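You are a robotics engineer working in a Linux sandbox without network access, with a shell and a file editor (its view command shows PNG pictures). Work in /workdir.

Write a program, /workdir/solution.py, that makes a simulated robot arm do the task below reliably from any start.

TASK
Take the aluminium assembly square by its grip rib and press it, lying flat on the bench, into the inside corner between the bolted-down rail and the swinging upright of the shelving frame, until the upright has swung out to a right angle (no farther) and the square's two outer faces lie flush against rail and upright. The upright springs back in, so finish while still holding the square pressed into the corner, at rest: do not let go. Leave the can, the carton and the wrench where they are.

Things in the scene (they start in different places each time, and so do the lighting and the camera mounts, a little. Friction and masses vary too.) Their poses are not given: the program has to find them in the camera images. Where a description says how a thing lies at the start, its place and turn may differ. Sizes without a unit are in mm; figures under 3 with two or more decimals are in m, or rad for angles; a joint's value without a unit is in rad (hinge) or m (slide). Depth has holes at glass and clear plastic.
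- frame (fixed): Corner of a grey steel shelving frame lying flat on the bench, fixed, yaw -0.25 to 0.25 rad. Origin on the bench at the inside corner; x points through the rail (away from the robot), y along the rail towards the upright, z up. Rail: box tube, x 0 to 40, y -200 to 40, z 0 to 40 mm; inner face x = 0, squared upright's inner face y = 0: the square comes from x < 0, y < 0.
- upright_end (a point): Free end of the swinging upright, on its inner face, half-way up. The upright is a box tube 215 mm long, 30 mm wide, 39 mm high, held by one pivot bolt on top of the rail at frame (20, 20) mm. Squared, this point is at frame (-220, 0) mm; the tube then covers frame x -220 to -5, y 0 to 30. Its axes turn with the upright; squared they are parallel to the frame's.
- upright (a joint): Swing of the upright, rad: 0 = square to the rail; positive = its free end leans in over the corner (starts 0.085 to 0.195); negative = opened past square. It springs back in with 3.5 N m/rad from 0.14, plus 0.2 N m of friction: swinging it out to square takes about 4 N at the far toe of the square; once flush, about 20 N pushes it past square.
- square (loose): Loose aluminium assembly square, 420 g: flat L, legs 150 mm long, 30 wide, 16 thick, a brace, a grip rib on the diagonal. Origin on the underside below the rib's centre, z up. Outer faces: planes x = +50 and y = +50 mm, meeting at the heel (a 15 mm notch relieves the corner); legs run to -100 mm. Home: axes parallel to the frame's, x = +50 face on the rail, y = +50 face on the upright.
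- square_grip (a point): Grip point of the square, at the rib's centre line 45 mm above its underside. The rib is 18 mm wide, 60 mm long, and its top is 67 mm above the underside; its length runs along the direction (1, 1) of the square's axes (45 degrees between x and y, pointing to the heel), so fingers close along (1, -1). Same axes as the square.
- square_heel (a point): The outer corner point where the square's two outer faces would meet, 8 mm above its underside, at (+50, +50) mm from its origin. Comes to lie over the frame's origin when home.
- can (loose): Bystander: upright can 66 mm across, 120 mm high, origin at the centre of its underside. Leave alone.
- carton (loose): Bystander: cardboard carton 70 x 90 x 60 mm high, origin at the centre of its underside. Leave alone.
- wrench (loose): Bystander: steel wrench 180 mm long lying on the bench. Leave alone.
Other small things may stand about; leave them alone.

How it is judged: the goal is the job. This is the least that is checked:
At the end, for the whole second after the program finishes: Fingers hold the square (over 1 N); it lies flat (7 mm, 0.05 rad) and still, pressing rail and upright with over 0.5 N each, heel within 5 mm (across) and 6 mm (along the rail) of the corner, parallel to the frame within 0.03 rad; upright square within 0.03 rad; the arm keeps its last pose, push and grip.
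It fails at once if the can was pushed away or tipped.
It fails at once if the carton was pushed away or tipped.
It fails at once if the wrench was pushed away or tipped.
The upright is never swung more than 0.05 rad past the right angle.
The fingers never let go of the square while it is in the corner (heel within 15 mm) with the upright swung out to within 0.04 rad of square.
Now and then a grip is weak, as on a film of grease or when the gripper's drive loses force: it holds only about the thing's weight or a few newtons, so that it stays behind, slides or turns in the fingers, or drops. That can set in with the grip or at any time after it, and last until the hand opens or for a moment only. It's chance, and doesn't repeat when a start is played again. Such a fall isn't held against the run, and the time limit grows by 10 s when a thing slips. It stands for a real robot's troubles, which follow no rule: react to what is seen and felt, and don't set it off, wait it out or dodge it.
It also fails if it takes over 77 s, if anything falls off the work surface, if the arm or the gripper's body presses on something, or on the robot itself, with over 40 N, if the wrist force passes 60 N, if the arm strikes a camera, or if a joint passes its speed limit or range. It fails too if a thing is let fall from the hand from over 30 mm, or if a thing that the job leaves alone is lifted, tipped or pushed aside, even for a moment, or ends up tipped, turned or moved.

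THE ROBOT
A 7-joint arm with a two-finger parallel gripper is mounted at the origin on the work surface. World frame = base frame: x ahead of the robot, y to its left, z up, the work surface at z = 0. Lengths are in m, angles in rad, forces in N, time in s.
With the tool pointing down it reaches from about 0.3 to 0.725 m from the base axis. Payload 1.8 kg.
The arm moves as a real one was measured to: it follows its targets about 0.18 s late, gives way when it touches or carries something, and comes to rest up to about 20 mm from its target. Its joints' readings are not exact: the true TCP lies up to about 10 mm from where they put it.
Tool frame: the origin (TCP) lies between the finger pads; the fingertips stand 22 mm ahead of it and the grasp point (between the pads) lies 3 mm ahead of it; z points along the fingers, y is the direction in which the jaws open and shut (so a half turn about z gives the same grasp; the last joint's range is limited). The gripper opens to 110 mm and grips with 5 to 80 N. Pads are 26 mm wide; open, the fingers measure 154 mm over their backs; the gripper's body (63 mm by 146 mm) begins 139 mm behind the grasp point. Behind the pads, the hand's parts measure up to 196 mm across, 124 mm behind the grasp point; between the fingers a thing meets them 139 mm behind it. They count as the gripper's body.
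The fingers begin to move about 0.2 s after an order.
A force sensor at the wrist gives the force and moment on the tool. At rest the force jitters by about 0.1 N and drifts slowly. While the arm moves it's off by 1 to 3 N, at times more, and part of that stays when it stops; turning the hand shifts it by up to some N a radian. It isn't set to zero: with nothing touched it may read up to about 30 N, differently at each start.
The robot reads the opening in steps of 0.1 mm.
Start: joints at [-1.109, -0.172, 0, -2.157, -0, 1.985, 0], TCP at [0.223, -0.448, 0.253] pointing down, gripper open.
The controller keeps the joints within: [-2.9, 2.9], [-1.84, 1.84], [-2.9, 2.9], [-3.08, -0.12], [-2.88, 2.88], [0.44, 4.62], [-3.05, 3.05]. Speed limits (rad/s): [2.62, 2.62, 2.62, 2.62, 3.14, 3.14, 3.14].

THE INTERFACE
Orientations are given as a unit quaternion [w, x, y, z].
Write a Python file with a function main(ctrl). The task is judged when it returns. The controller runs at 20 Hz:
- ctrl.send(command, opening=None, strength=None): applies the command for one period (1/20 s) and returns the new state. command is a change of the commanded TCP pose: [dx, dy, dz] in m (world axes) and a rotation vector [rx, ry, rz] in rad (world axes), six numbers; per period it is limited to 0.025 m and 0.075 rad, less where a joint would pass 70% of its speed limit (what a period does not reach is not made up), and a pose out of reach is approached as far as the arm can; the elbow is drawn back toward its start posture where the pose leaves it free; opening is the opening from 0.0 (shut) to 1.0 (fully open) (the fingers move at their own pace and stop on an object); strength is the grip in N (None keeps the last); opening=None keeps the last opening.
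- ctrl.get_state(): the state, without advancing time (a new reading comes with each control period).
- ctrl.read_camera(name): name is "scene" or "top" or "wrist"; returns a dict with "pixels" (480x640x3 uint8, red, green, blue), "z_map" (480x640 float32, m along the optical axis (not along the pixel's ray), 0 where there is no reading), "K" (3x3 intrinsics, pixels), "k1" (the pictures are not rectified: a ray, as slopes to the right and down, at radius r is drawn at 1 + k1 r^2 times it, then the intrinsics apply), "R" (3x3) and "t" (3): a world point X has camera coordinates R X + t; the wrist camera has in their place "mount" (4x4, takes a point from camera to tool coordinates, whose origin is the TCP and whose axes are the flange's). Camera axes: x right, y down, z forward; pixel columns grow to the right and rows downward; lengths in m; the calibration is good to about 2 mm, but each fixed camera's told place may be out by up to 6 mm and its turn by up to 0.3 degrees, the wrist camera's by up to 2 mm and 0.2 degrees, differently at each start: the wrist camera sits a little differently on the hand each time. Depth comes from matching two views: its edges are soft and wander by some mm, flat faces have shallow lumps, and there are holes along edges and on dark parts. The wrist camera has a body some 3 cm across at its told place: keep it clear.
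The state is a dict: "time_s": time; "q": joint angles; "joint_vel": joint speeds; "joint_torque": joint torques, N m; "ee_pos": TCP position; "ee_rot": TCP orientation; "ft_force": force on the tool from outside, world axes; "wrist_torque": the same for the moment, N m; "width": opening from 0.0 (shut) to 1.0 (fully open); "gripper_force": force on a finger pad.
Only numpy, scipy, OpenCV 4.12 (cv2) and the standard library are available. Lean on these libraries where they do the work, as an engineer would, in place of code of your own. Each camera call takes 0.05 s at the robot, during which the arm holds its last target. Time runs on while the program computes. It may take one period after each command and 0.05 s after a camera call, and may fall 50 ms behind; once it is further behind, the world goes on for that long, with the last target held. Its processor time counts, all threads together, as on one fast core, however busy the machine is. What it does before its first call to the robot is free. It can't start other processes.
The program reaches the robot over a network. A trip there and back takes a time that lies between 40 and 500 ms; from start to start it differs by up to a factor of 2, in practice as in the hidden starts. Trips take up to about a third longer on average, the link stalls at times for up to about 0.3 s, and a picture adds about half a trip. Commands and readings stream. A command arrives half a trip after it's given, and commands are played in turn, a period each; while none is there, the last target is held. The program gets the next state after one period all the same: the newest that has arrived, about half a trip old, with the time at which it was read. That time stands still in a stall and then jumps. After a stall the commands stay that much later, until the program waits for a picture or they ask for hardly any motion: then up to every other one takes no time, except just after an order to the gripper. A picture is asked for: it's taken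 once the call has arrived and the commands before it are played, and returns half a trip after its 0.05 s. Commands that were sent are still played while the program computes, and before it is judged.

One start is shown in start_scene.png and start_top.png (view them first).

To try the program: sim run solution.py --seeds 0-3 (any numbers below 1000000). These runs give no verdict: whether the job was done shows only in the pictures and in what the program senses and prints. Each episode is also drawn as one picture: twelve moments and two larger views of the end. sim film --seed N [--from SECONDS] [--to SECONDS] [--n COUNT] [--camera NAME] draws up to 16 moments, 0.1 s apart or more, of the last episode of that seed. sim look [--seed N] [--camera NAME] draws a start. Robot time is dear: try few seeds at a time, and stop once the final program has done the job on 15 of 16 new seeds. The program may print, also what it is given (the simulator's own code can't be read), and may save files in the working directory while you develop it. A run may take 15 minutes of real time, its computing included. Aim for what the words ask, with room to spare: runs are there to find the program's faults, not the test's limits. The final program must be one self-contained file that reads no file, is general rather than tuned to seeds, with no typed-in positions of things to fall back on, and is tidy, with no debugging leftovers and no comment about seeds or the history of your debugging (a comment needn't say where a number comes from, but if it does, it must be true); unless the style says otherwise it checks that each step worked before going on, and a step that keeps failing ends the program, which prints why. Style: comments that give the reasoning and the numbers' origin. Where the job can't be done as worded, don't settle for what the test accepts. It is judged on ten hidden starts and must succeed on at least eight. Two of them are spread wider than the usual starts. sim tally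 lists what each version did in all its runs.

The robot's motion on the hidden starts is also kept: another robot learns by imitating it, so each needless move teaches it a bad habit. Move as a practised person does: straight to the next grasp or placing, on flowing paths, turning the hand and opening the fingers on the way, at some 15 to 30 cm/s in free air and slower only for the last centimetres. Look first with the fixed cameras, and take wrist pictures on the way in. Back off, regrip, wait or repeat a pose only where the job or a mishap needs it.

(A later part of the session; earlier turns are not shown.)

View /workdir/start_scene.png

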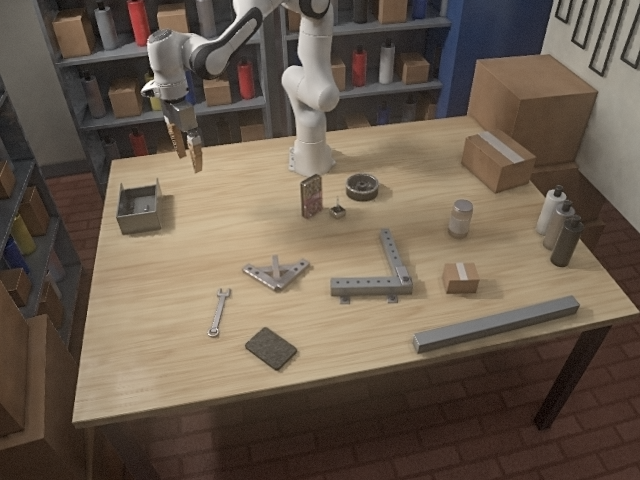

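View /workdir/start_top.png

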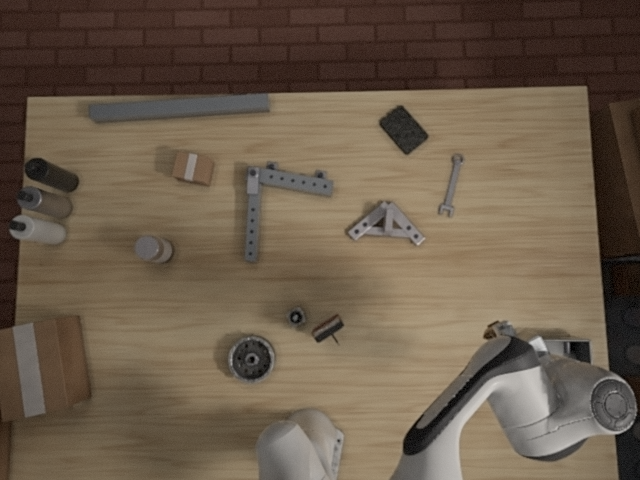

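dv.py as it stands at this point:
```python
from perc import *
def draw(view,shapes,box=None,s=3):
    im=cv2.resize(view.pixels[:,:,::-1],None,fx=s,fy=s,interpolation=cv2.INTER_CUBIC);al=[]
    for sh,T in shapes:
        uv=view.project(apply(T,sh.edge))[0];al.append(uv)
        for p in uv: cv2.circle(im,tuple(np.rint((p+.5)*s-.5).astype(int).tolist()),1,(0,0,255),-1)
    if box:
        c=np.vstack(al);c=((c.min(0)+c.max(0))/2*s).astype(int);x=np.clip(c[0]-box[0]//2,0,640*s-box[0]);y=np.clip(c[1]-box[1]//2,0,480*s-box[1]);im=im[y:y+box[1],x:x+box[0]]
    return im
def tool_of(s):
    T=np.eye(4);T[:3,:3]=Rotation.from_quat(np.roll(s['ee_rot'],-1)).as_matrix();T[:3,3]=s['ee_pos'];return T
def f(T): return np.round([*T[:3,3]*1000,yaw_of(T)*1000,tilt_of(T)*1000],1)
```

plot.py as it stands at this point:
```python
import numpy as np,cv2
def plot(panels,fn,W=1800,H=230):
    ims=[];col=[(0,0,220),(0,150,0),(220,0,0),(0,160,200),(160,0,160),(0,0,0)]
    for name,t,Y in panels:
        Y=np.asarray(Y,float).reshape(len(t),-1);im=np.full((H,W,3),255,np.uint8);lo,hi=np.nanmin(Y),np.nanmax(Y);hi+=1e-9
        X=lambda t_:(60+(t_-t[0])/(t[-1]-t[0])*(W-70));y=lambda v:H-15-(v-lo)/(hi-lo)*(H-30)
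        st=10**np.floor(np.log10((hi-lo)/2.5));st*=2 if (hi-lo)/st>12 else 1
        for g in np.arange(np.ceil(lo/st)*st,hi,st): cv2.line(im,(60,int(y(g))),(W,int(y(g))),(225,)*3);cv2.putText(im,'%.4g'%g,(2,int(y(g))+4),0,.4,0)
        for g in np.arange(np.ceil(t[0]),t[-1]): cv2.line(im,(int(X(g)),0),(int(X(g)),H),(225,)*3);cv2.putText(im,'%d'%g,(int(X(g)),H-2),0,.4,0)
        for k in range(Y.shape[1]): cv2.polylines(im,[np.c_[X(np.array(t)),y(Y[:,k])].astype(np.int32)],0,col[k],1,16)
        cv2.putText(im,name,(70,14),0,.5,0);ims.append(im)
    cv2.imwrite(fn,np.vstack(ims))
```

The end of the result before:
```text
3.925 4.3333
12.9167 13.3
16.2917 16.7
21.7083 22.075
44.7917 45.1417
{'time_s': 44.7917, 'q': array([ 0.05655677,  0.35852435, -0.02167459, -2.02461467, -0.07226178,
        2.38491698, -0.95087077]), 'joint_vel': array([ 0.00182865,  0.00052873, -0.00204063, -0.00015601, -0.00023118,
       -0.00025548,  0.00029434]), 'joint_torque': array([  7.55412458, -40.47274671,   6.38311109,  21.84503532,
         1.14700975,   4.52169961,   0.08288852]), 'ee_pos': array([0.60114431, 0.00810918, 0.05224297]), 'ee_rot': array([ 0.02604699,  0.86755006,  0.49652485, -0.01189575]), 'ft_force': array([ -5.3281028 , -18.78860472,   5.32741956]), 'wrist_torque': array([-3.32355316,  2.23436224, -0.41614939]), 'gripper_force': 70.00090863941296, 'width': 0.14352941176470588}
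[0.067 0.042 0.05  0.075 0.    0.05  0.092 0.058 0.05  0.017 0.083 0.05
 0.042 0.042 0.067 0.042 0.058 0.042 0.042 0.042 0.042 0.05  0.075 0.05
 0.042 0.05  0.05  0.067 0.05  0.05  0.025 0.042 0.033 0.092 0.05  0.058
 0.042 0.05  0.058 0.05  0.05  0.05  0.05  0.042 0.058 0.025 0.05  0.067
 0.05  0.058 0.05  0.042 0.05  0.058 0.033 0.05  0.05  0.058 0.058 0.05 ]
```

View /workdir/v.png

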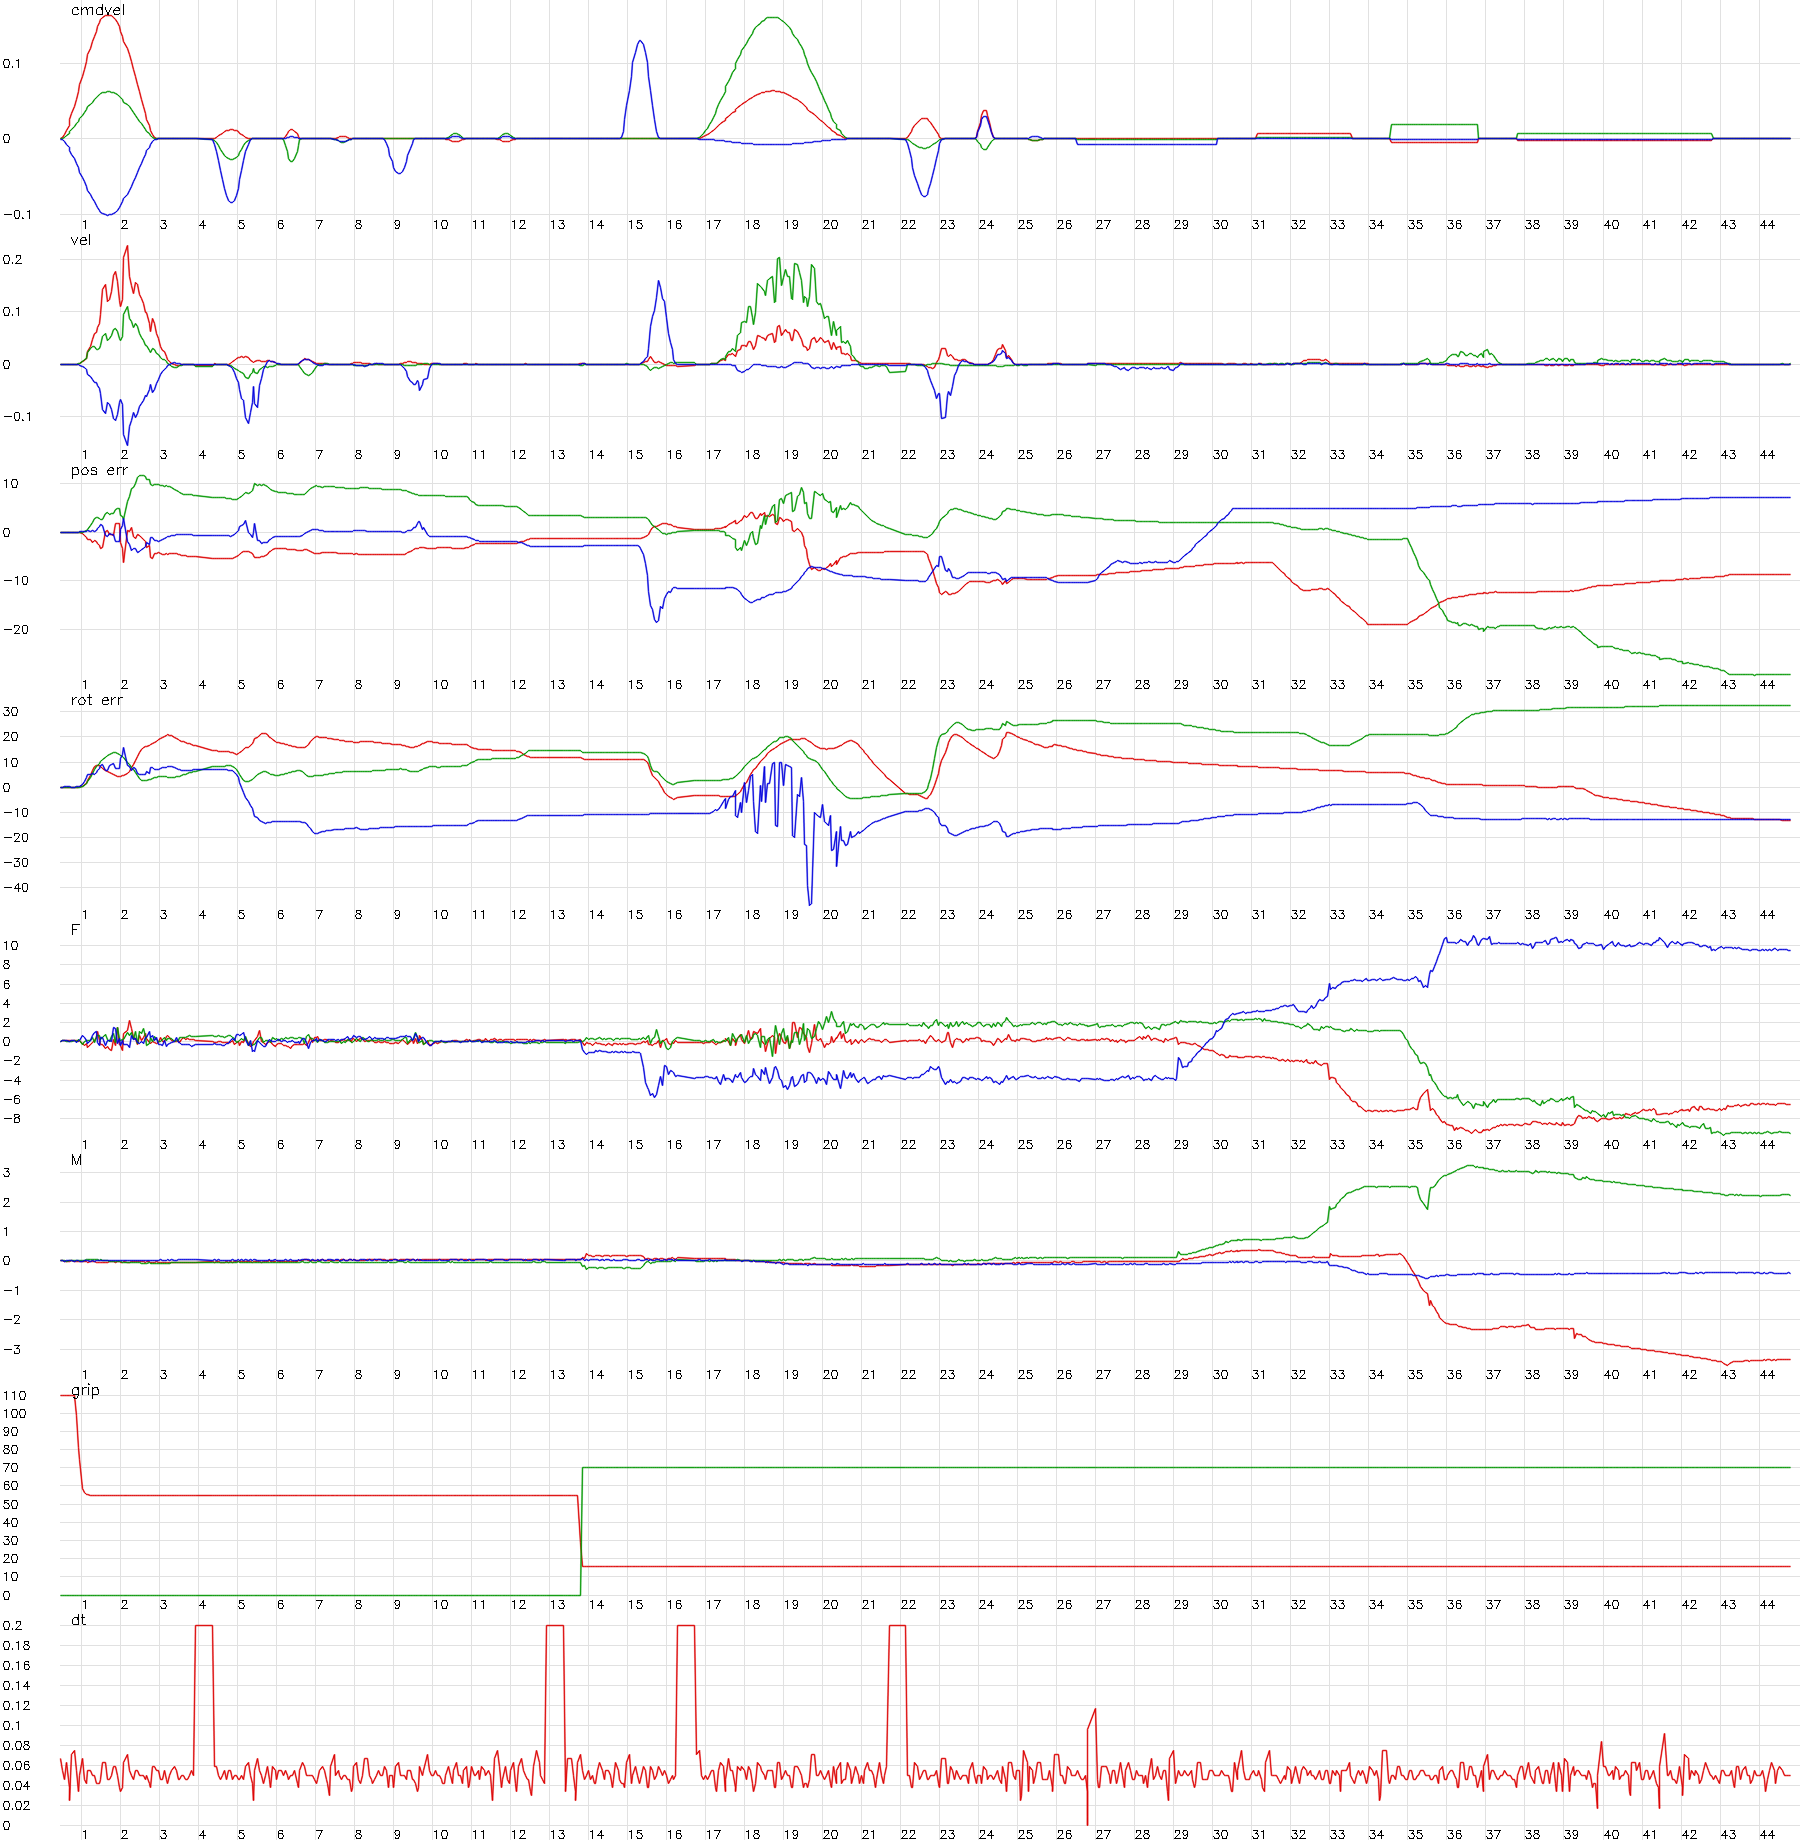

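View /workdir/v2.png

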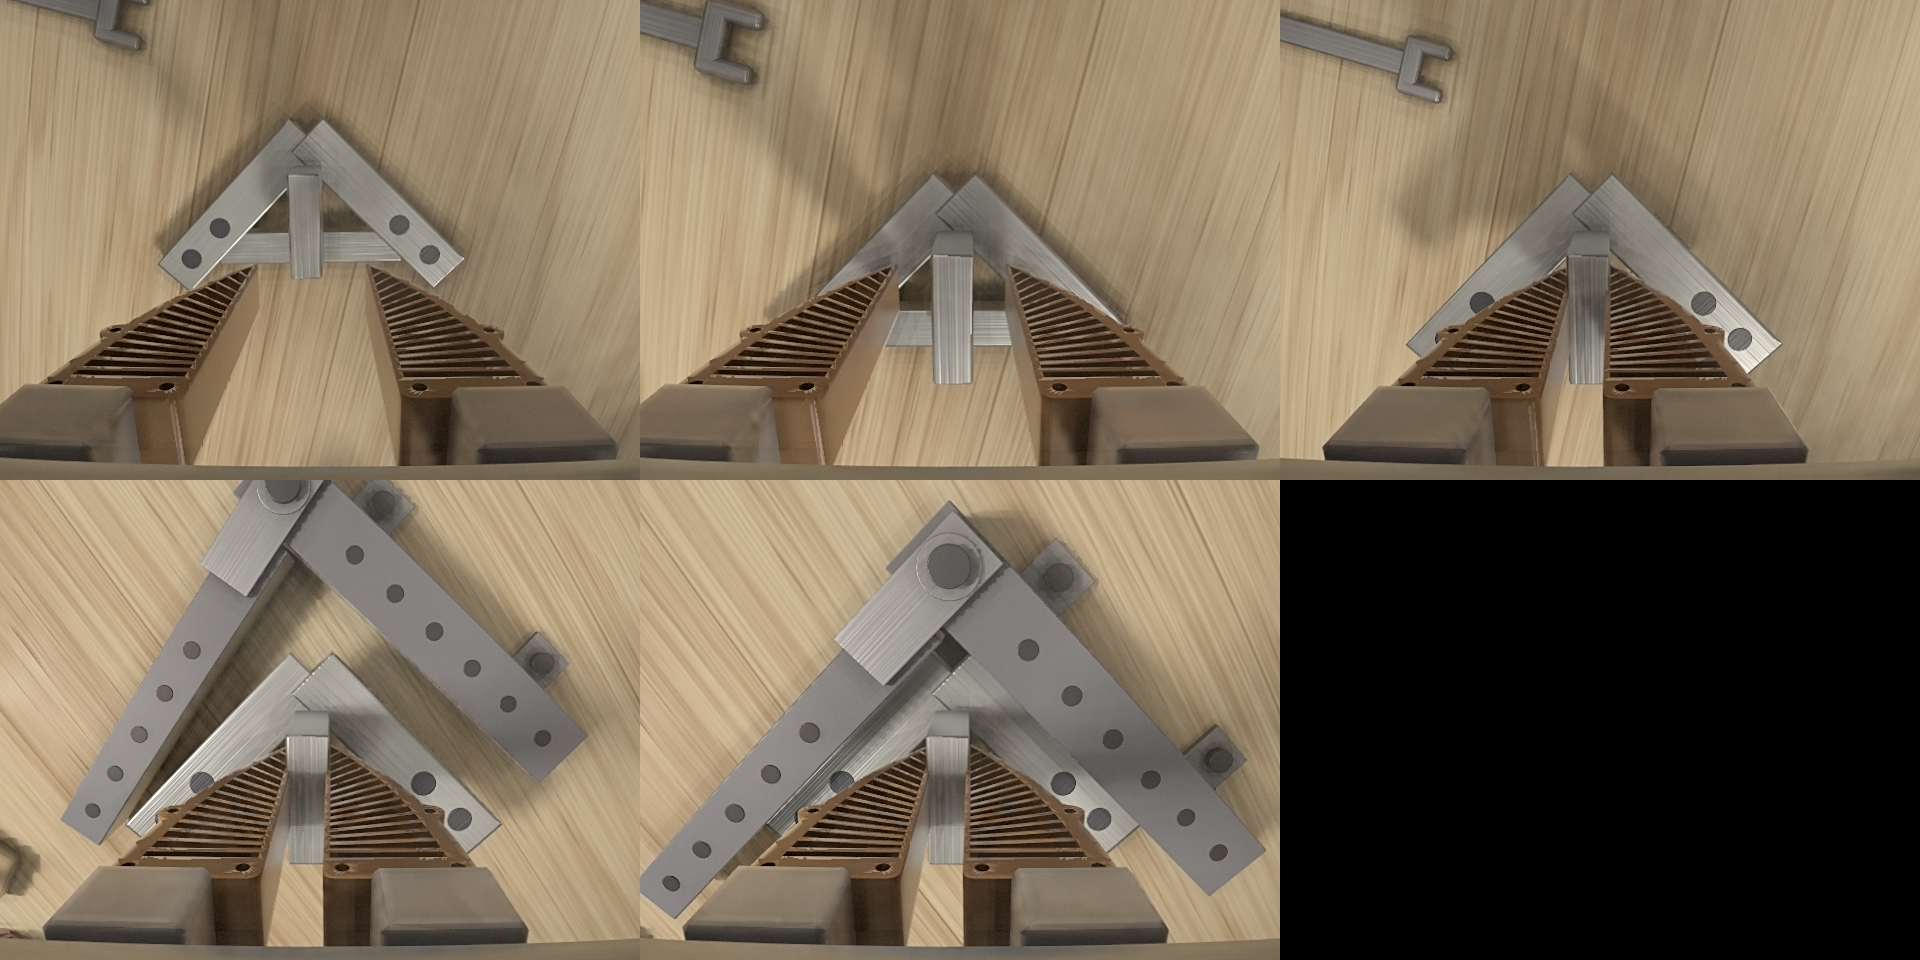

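```bash
cd /workdir; cat > kin.py <<'E'
from dv import *
DH=[(0,.333,0),(0,0,-1),(0,.316,1),(.0825,0,1),(-.0825,.384,-1),(0,0,1),(.088,0,1)]
def chain(q):
    T=np.eye(4);out=[]
    for (a,d,al),x in zip(DH,q):
        T=T@pose((a,0,0),(al*np.pi/2,0,0))@pose((0,0,d),(0,0,x));out.append(T)
    return out
def jac(q,p):
    L=np.array(chain(q));z=L[:,:3,2];return np.vstack([np.cross(z,p-L[:,:3,3]).T,z.T])
E
cat > a2.py <<'E'
from kin import *;from plot import *;import pickle
np.set_printoptions(suppress=True,linewidth=200,precision=4)
log,shots,notes=pickle.load(open('data/e1.pkl','rb'))
for i in (0,300,800): print(inv(chain(log[i][2]['q'])[-1])@tool_of(log[i][2]))
t=np.array([l[2]['time_s'] for l in log]);T=[tool_of(l[2]) for l in log];C=[];c=tool_of(shots[0][2])
for l in log:
    c=c.copy();c[:3,3]+=l[0][:3];c[:3,:3]=pose(rotvec=l[0][3:])[:3,:3]@c[:3,:3];C.append(c)
k=9;C=[C[0]]*k+C[:-k]
E=np.array([np.r_[a[:3,3]-b[:3,3],rotvec_of(a[:3,:3]@b[:3,:3].T)] for a,b in zip(T,C)])
Q=np.array([l[2]['q'] for l in log]);V=np.array([l[2]['joint_vel'] for l in log]);TQ=np.array([l[2]['joint_torque'] for l in log])
EQ=np.array([np.linalg.pinv(jac(q,a[:3,3]))@e for q,a,e in zip(Q,T,E)])
plot([('j%d err mrad, vel*500'%(i+1),t,np.c_[EQ[:,i]*1e3,np.clip(V[:,i]*500,-25,25)]) for i in range(7)]+[('tq',t,(TQ-TQ[0])[:,[0,2,4,6]])],'v.png')
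E
python3 a2.py
```

View /workdir/v.png

```text
[[ 1.      0.      0.      0.    ]
 [ 0.      1.     -0.     -0.    ]
 [-0.      0.      1.      0.3263]
 [ 0.      0.      0.      1.    ]]
[[ 1.     -0.     -0.     -0.    ]
 [ 0.      1.     -0.     -0.    ]
 [ 0.      0.      1.      0.3263]
 [ 0.      0.      0.      1.    ]]
[[ 1.     -0.      0.      0.    ]
 [ 0.      1.     -0.     -0.    ]
 [-0.      0.      1.      0.3263]
 [ 0.      0.      0.      1.    ]]
```

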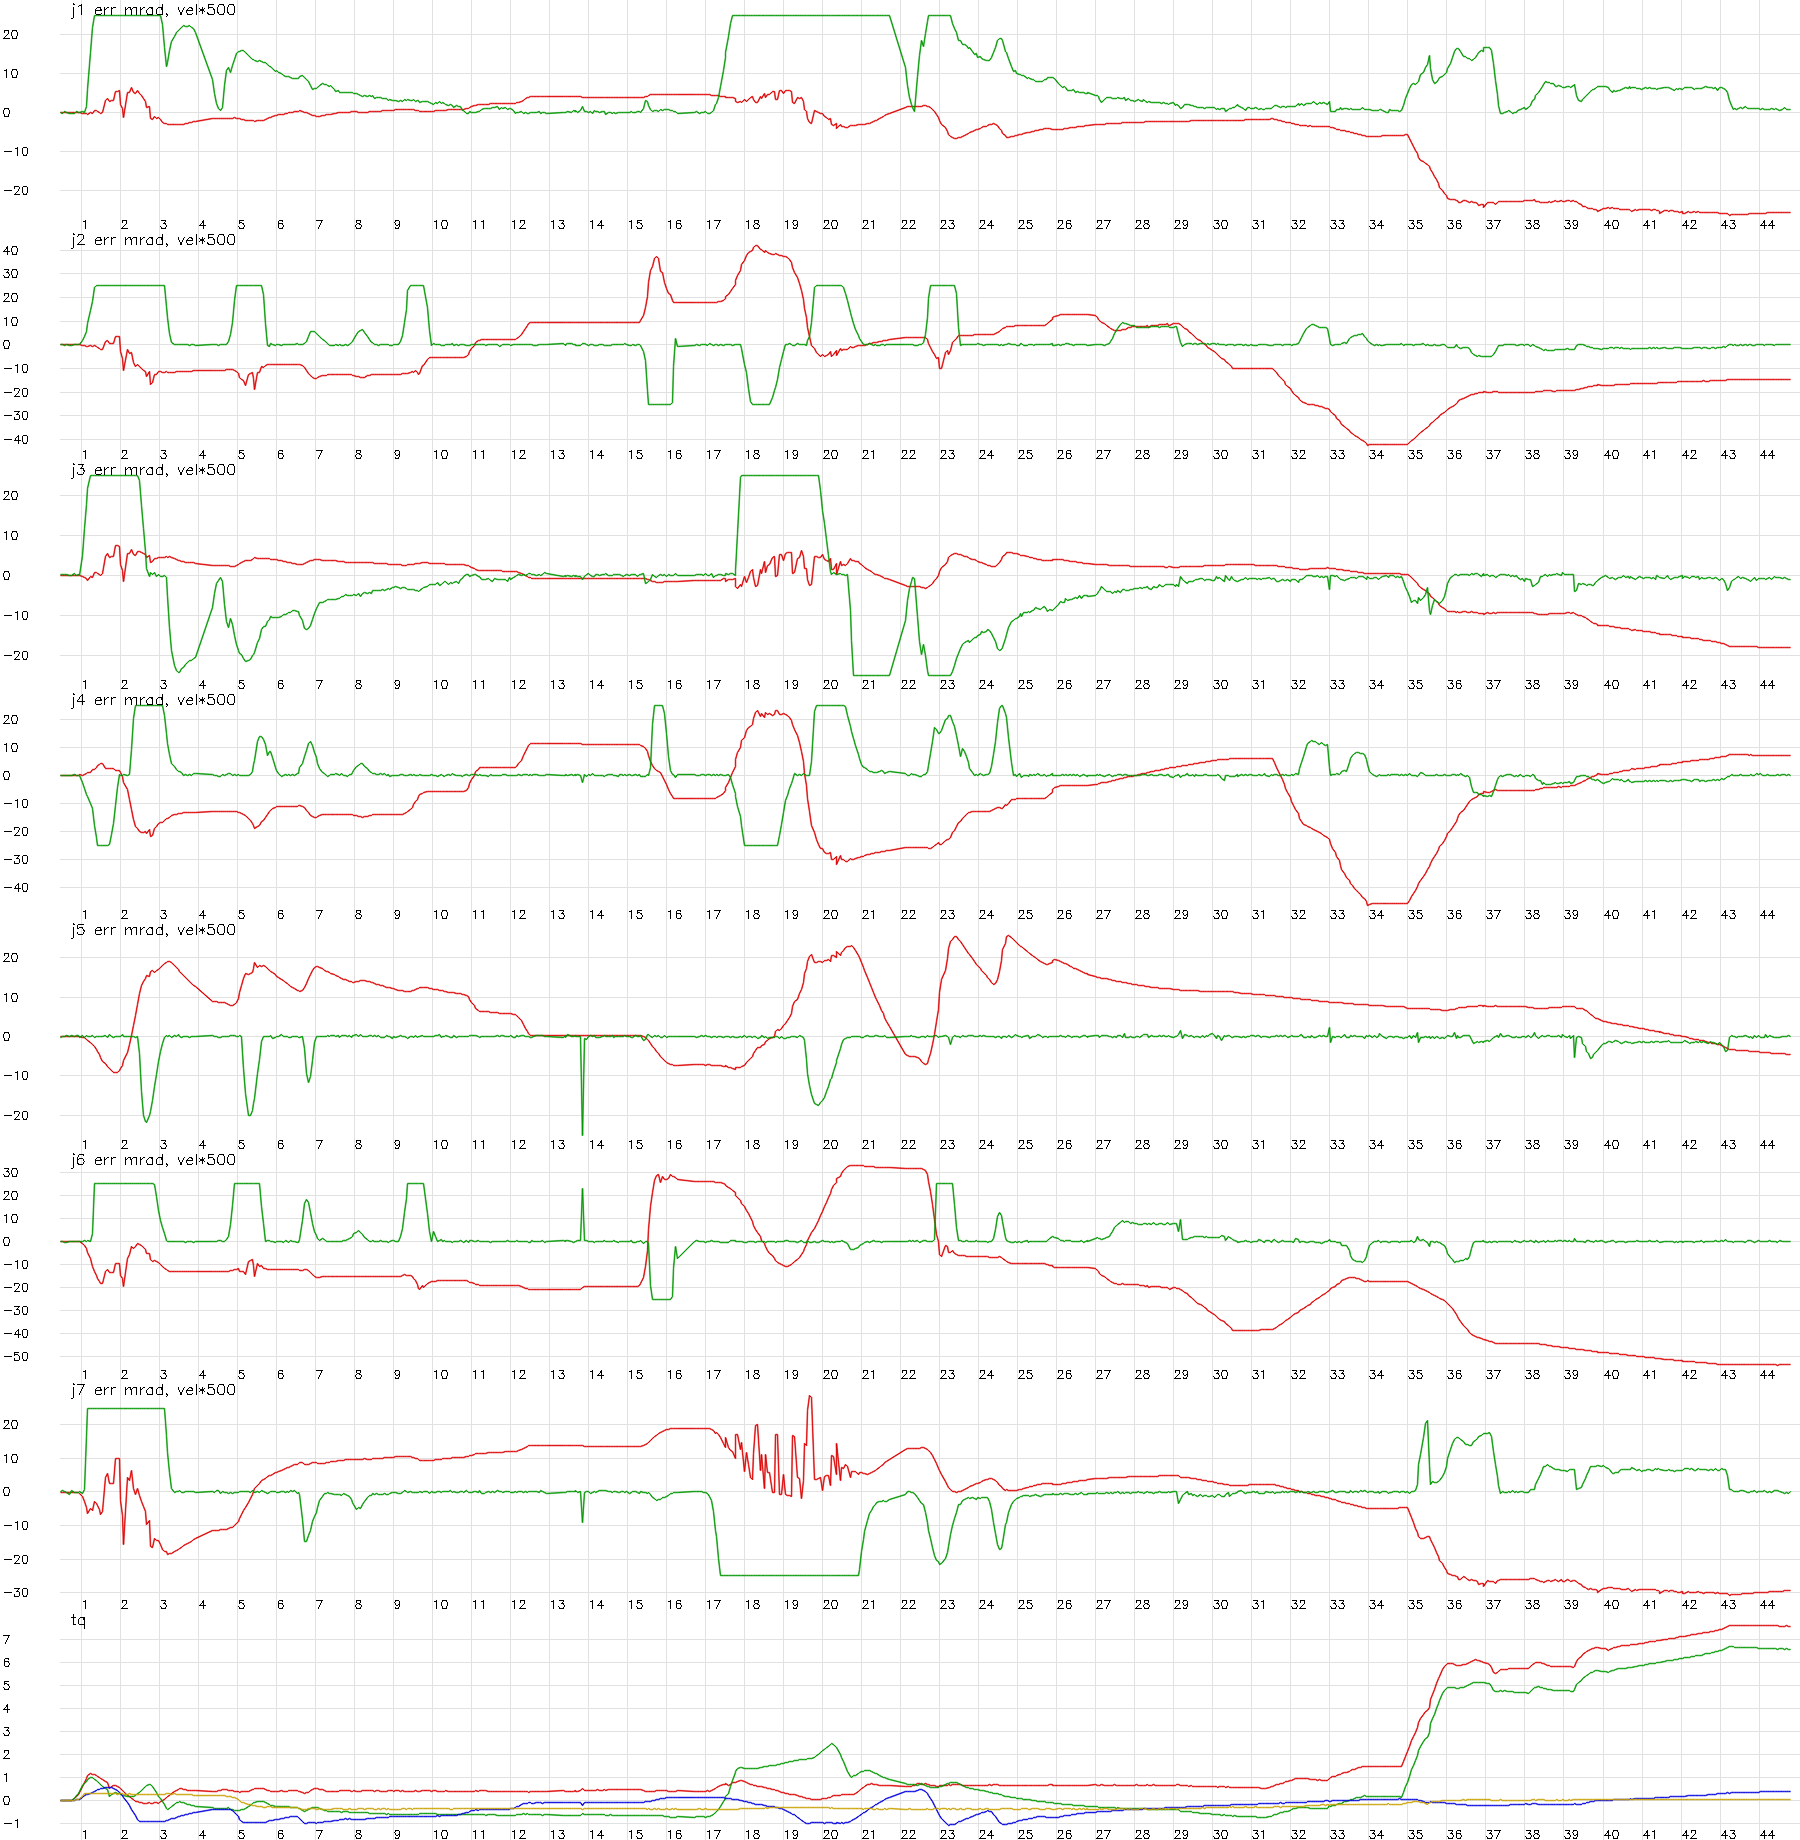

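```bash
cd /workdir; cat > a3.py <<'E'
from dv import *;import pickle
np.set_printoptions(suppress=True,linewidth=200,precision=4)
log,shots,notes=pickle.load(open('data/e1.pkl','rb'));W,G,f0=notes[0]
n,r,b,a,i=shots[1];v=View(r,tool_of(a));S,su,sc=find_square(v);print(f(S),su,sc)
g=np.mgrid[-120:70:.2,-120:70:.2];P=np.c_[g[1].ravel(),g[0].ravel(),np.full(g[0].size,16)]*MM
uv=v.project(apply(S,P))[0].reshape(950,950,2).astype(np.float32);im=cv2.remap(v.pixels[:,:,::-1],uv,None,1)
for k in range(0,950,50): im[k,::4]=im[::4,k]=(0,0,255) if k!=600 else (255,0,0)
print('brace z',apply(inv(S),v.measured(apply(S,np.array([[-40,5,14],[5,-40,14],[35,-30,16],[0,0,67]])*MM))))
n,r,b,a,i=shots[-1];v=View(r,tool_of(a));S0=v.tool@inv(G);S,su=fit_square(v,S0,True);F,an,_=fit_frame(v,v.level@W,0)
print(f(inv(F)@S0),f(inv(F)@S),an)
cv2.imwrite('v.png',np.hstack([im,draw(v,[(SQUARE,S0)],(1100,950))]))
E
python3 a3.py
```

View /workdir/v.png

```text
[  448.3  -377.2     0.  -2103.      0. ] 0.5862068965517241 0.9743589743589743
brace z [[-0.0398  0.005   0.0145]
 [ 0.0052 -0.0397  0.0154]
 [ 0.035  -0.0301  0.0157]
 [-0.0002 -0.0001  0.0658]]
[-50.6 -50.7   2.3  -0.2  33.3] [-50.4 -47.9   2.7 -59.5  22.5] 0.0012052382237833855
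```

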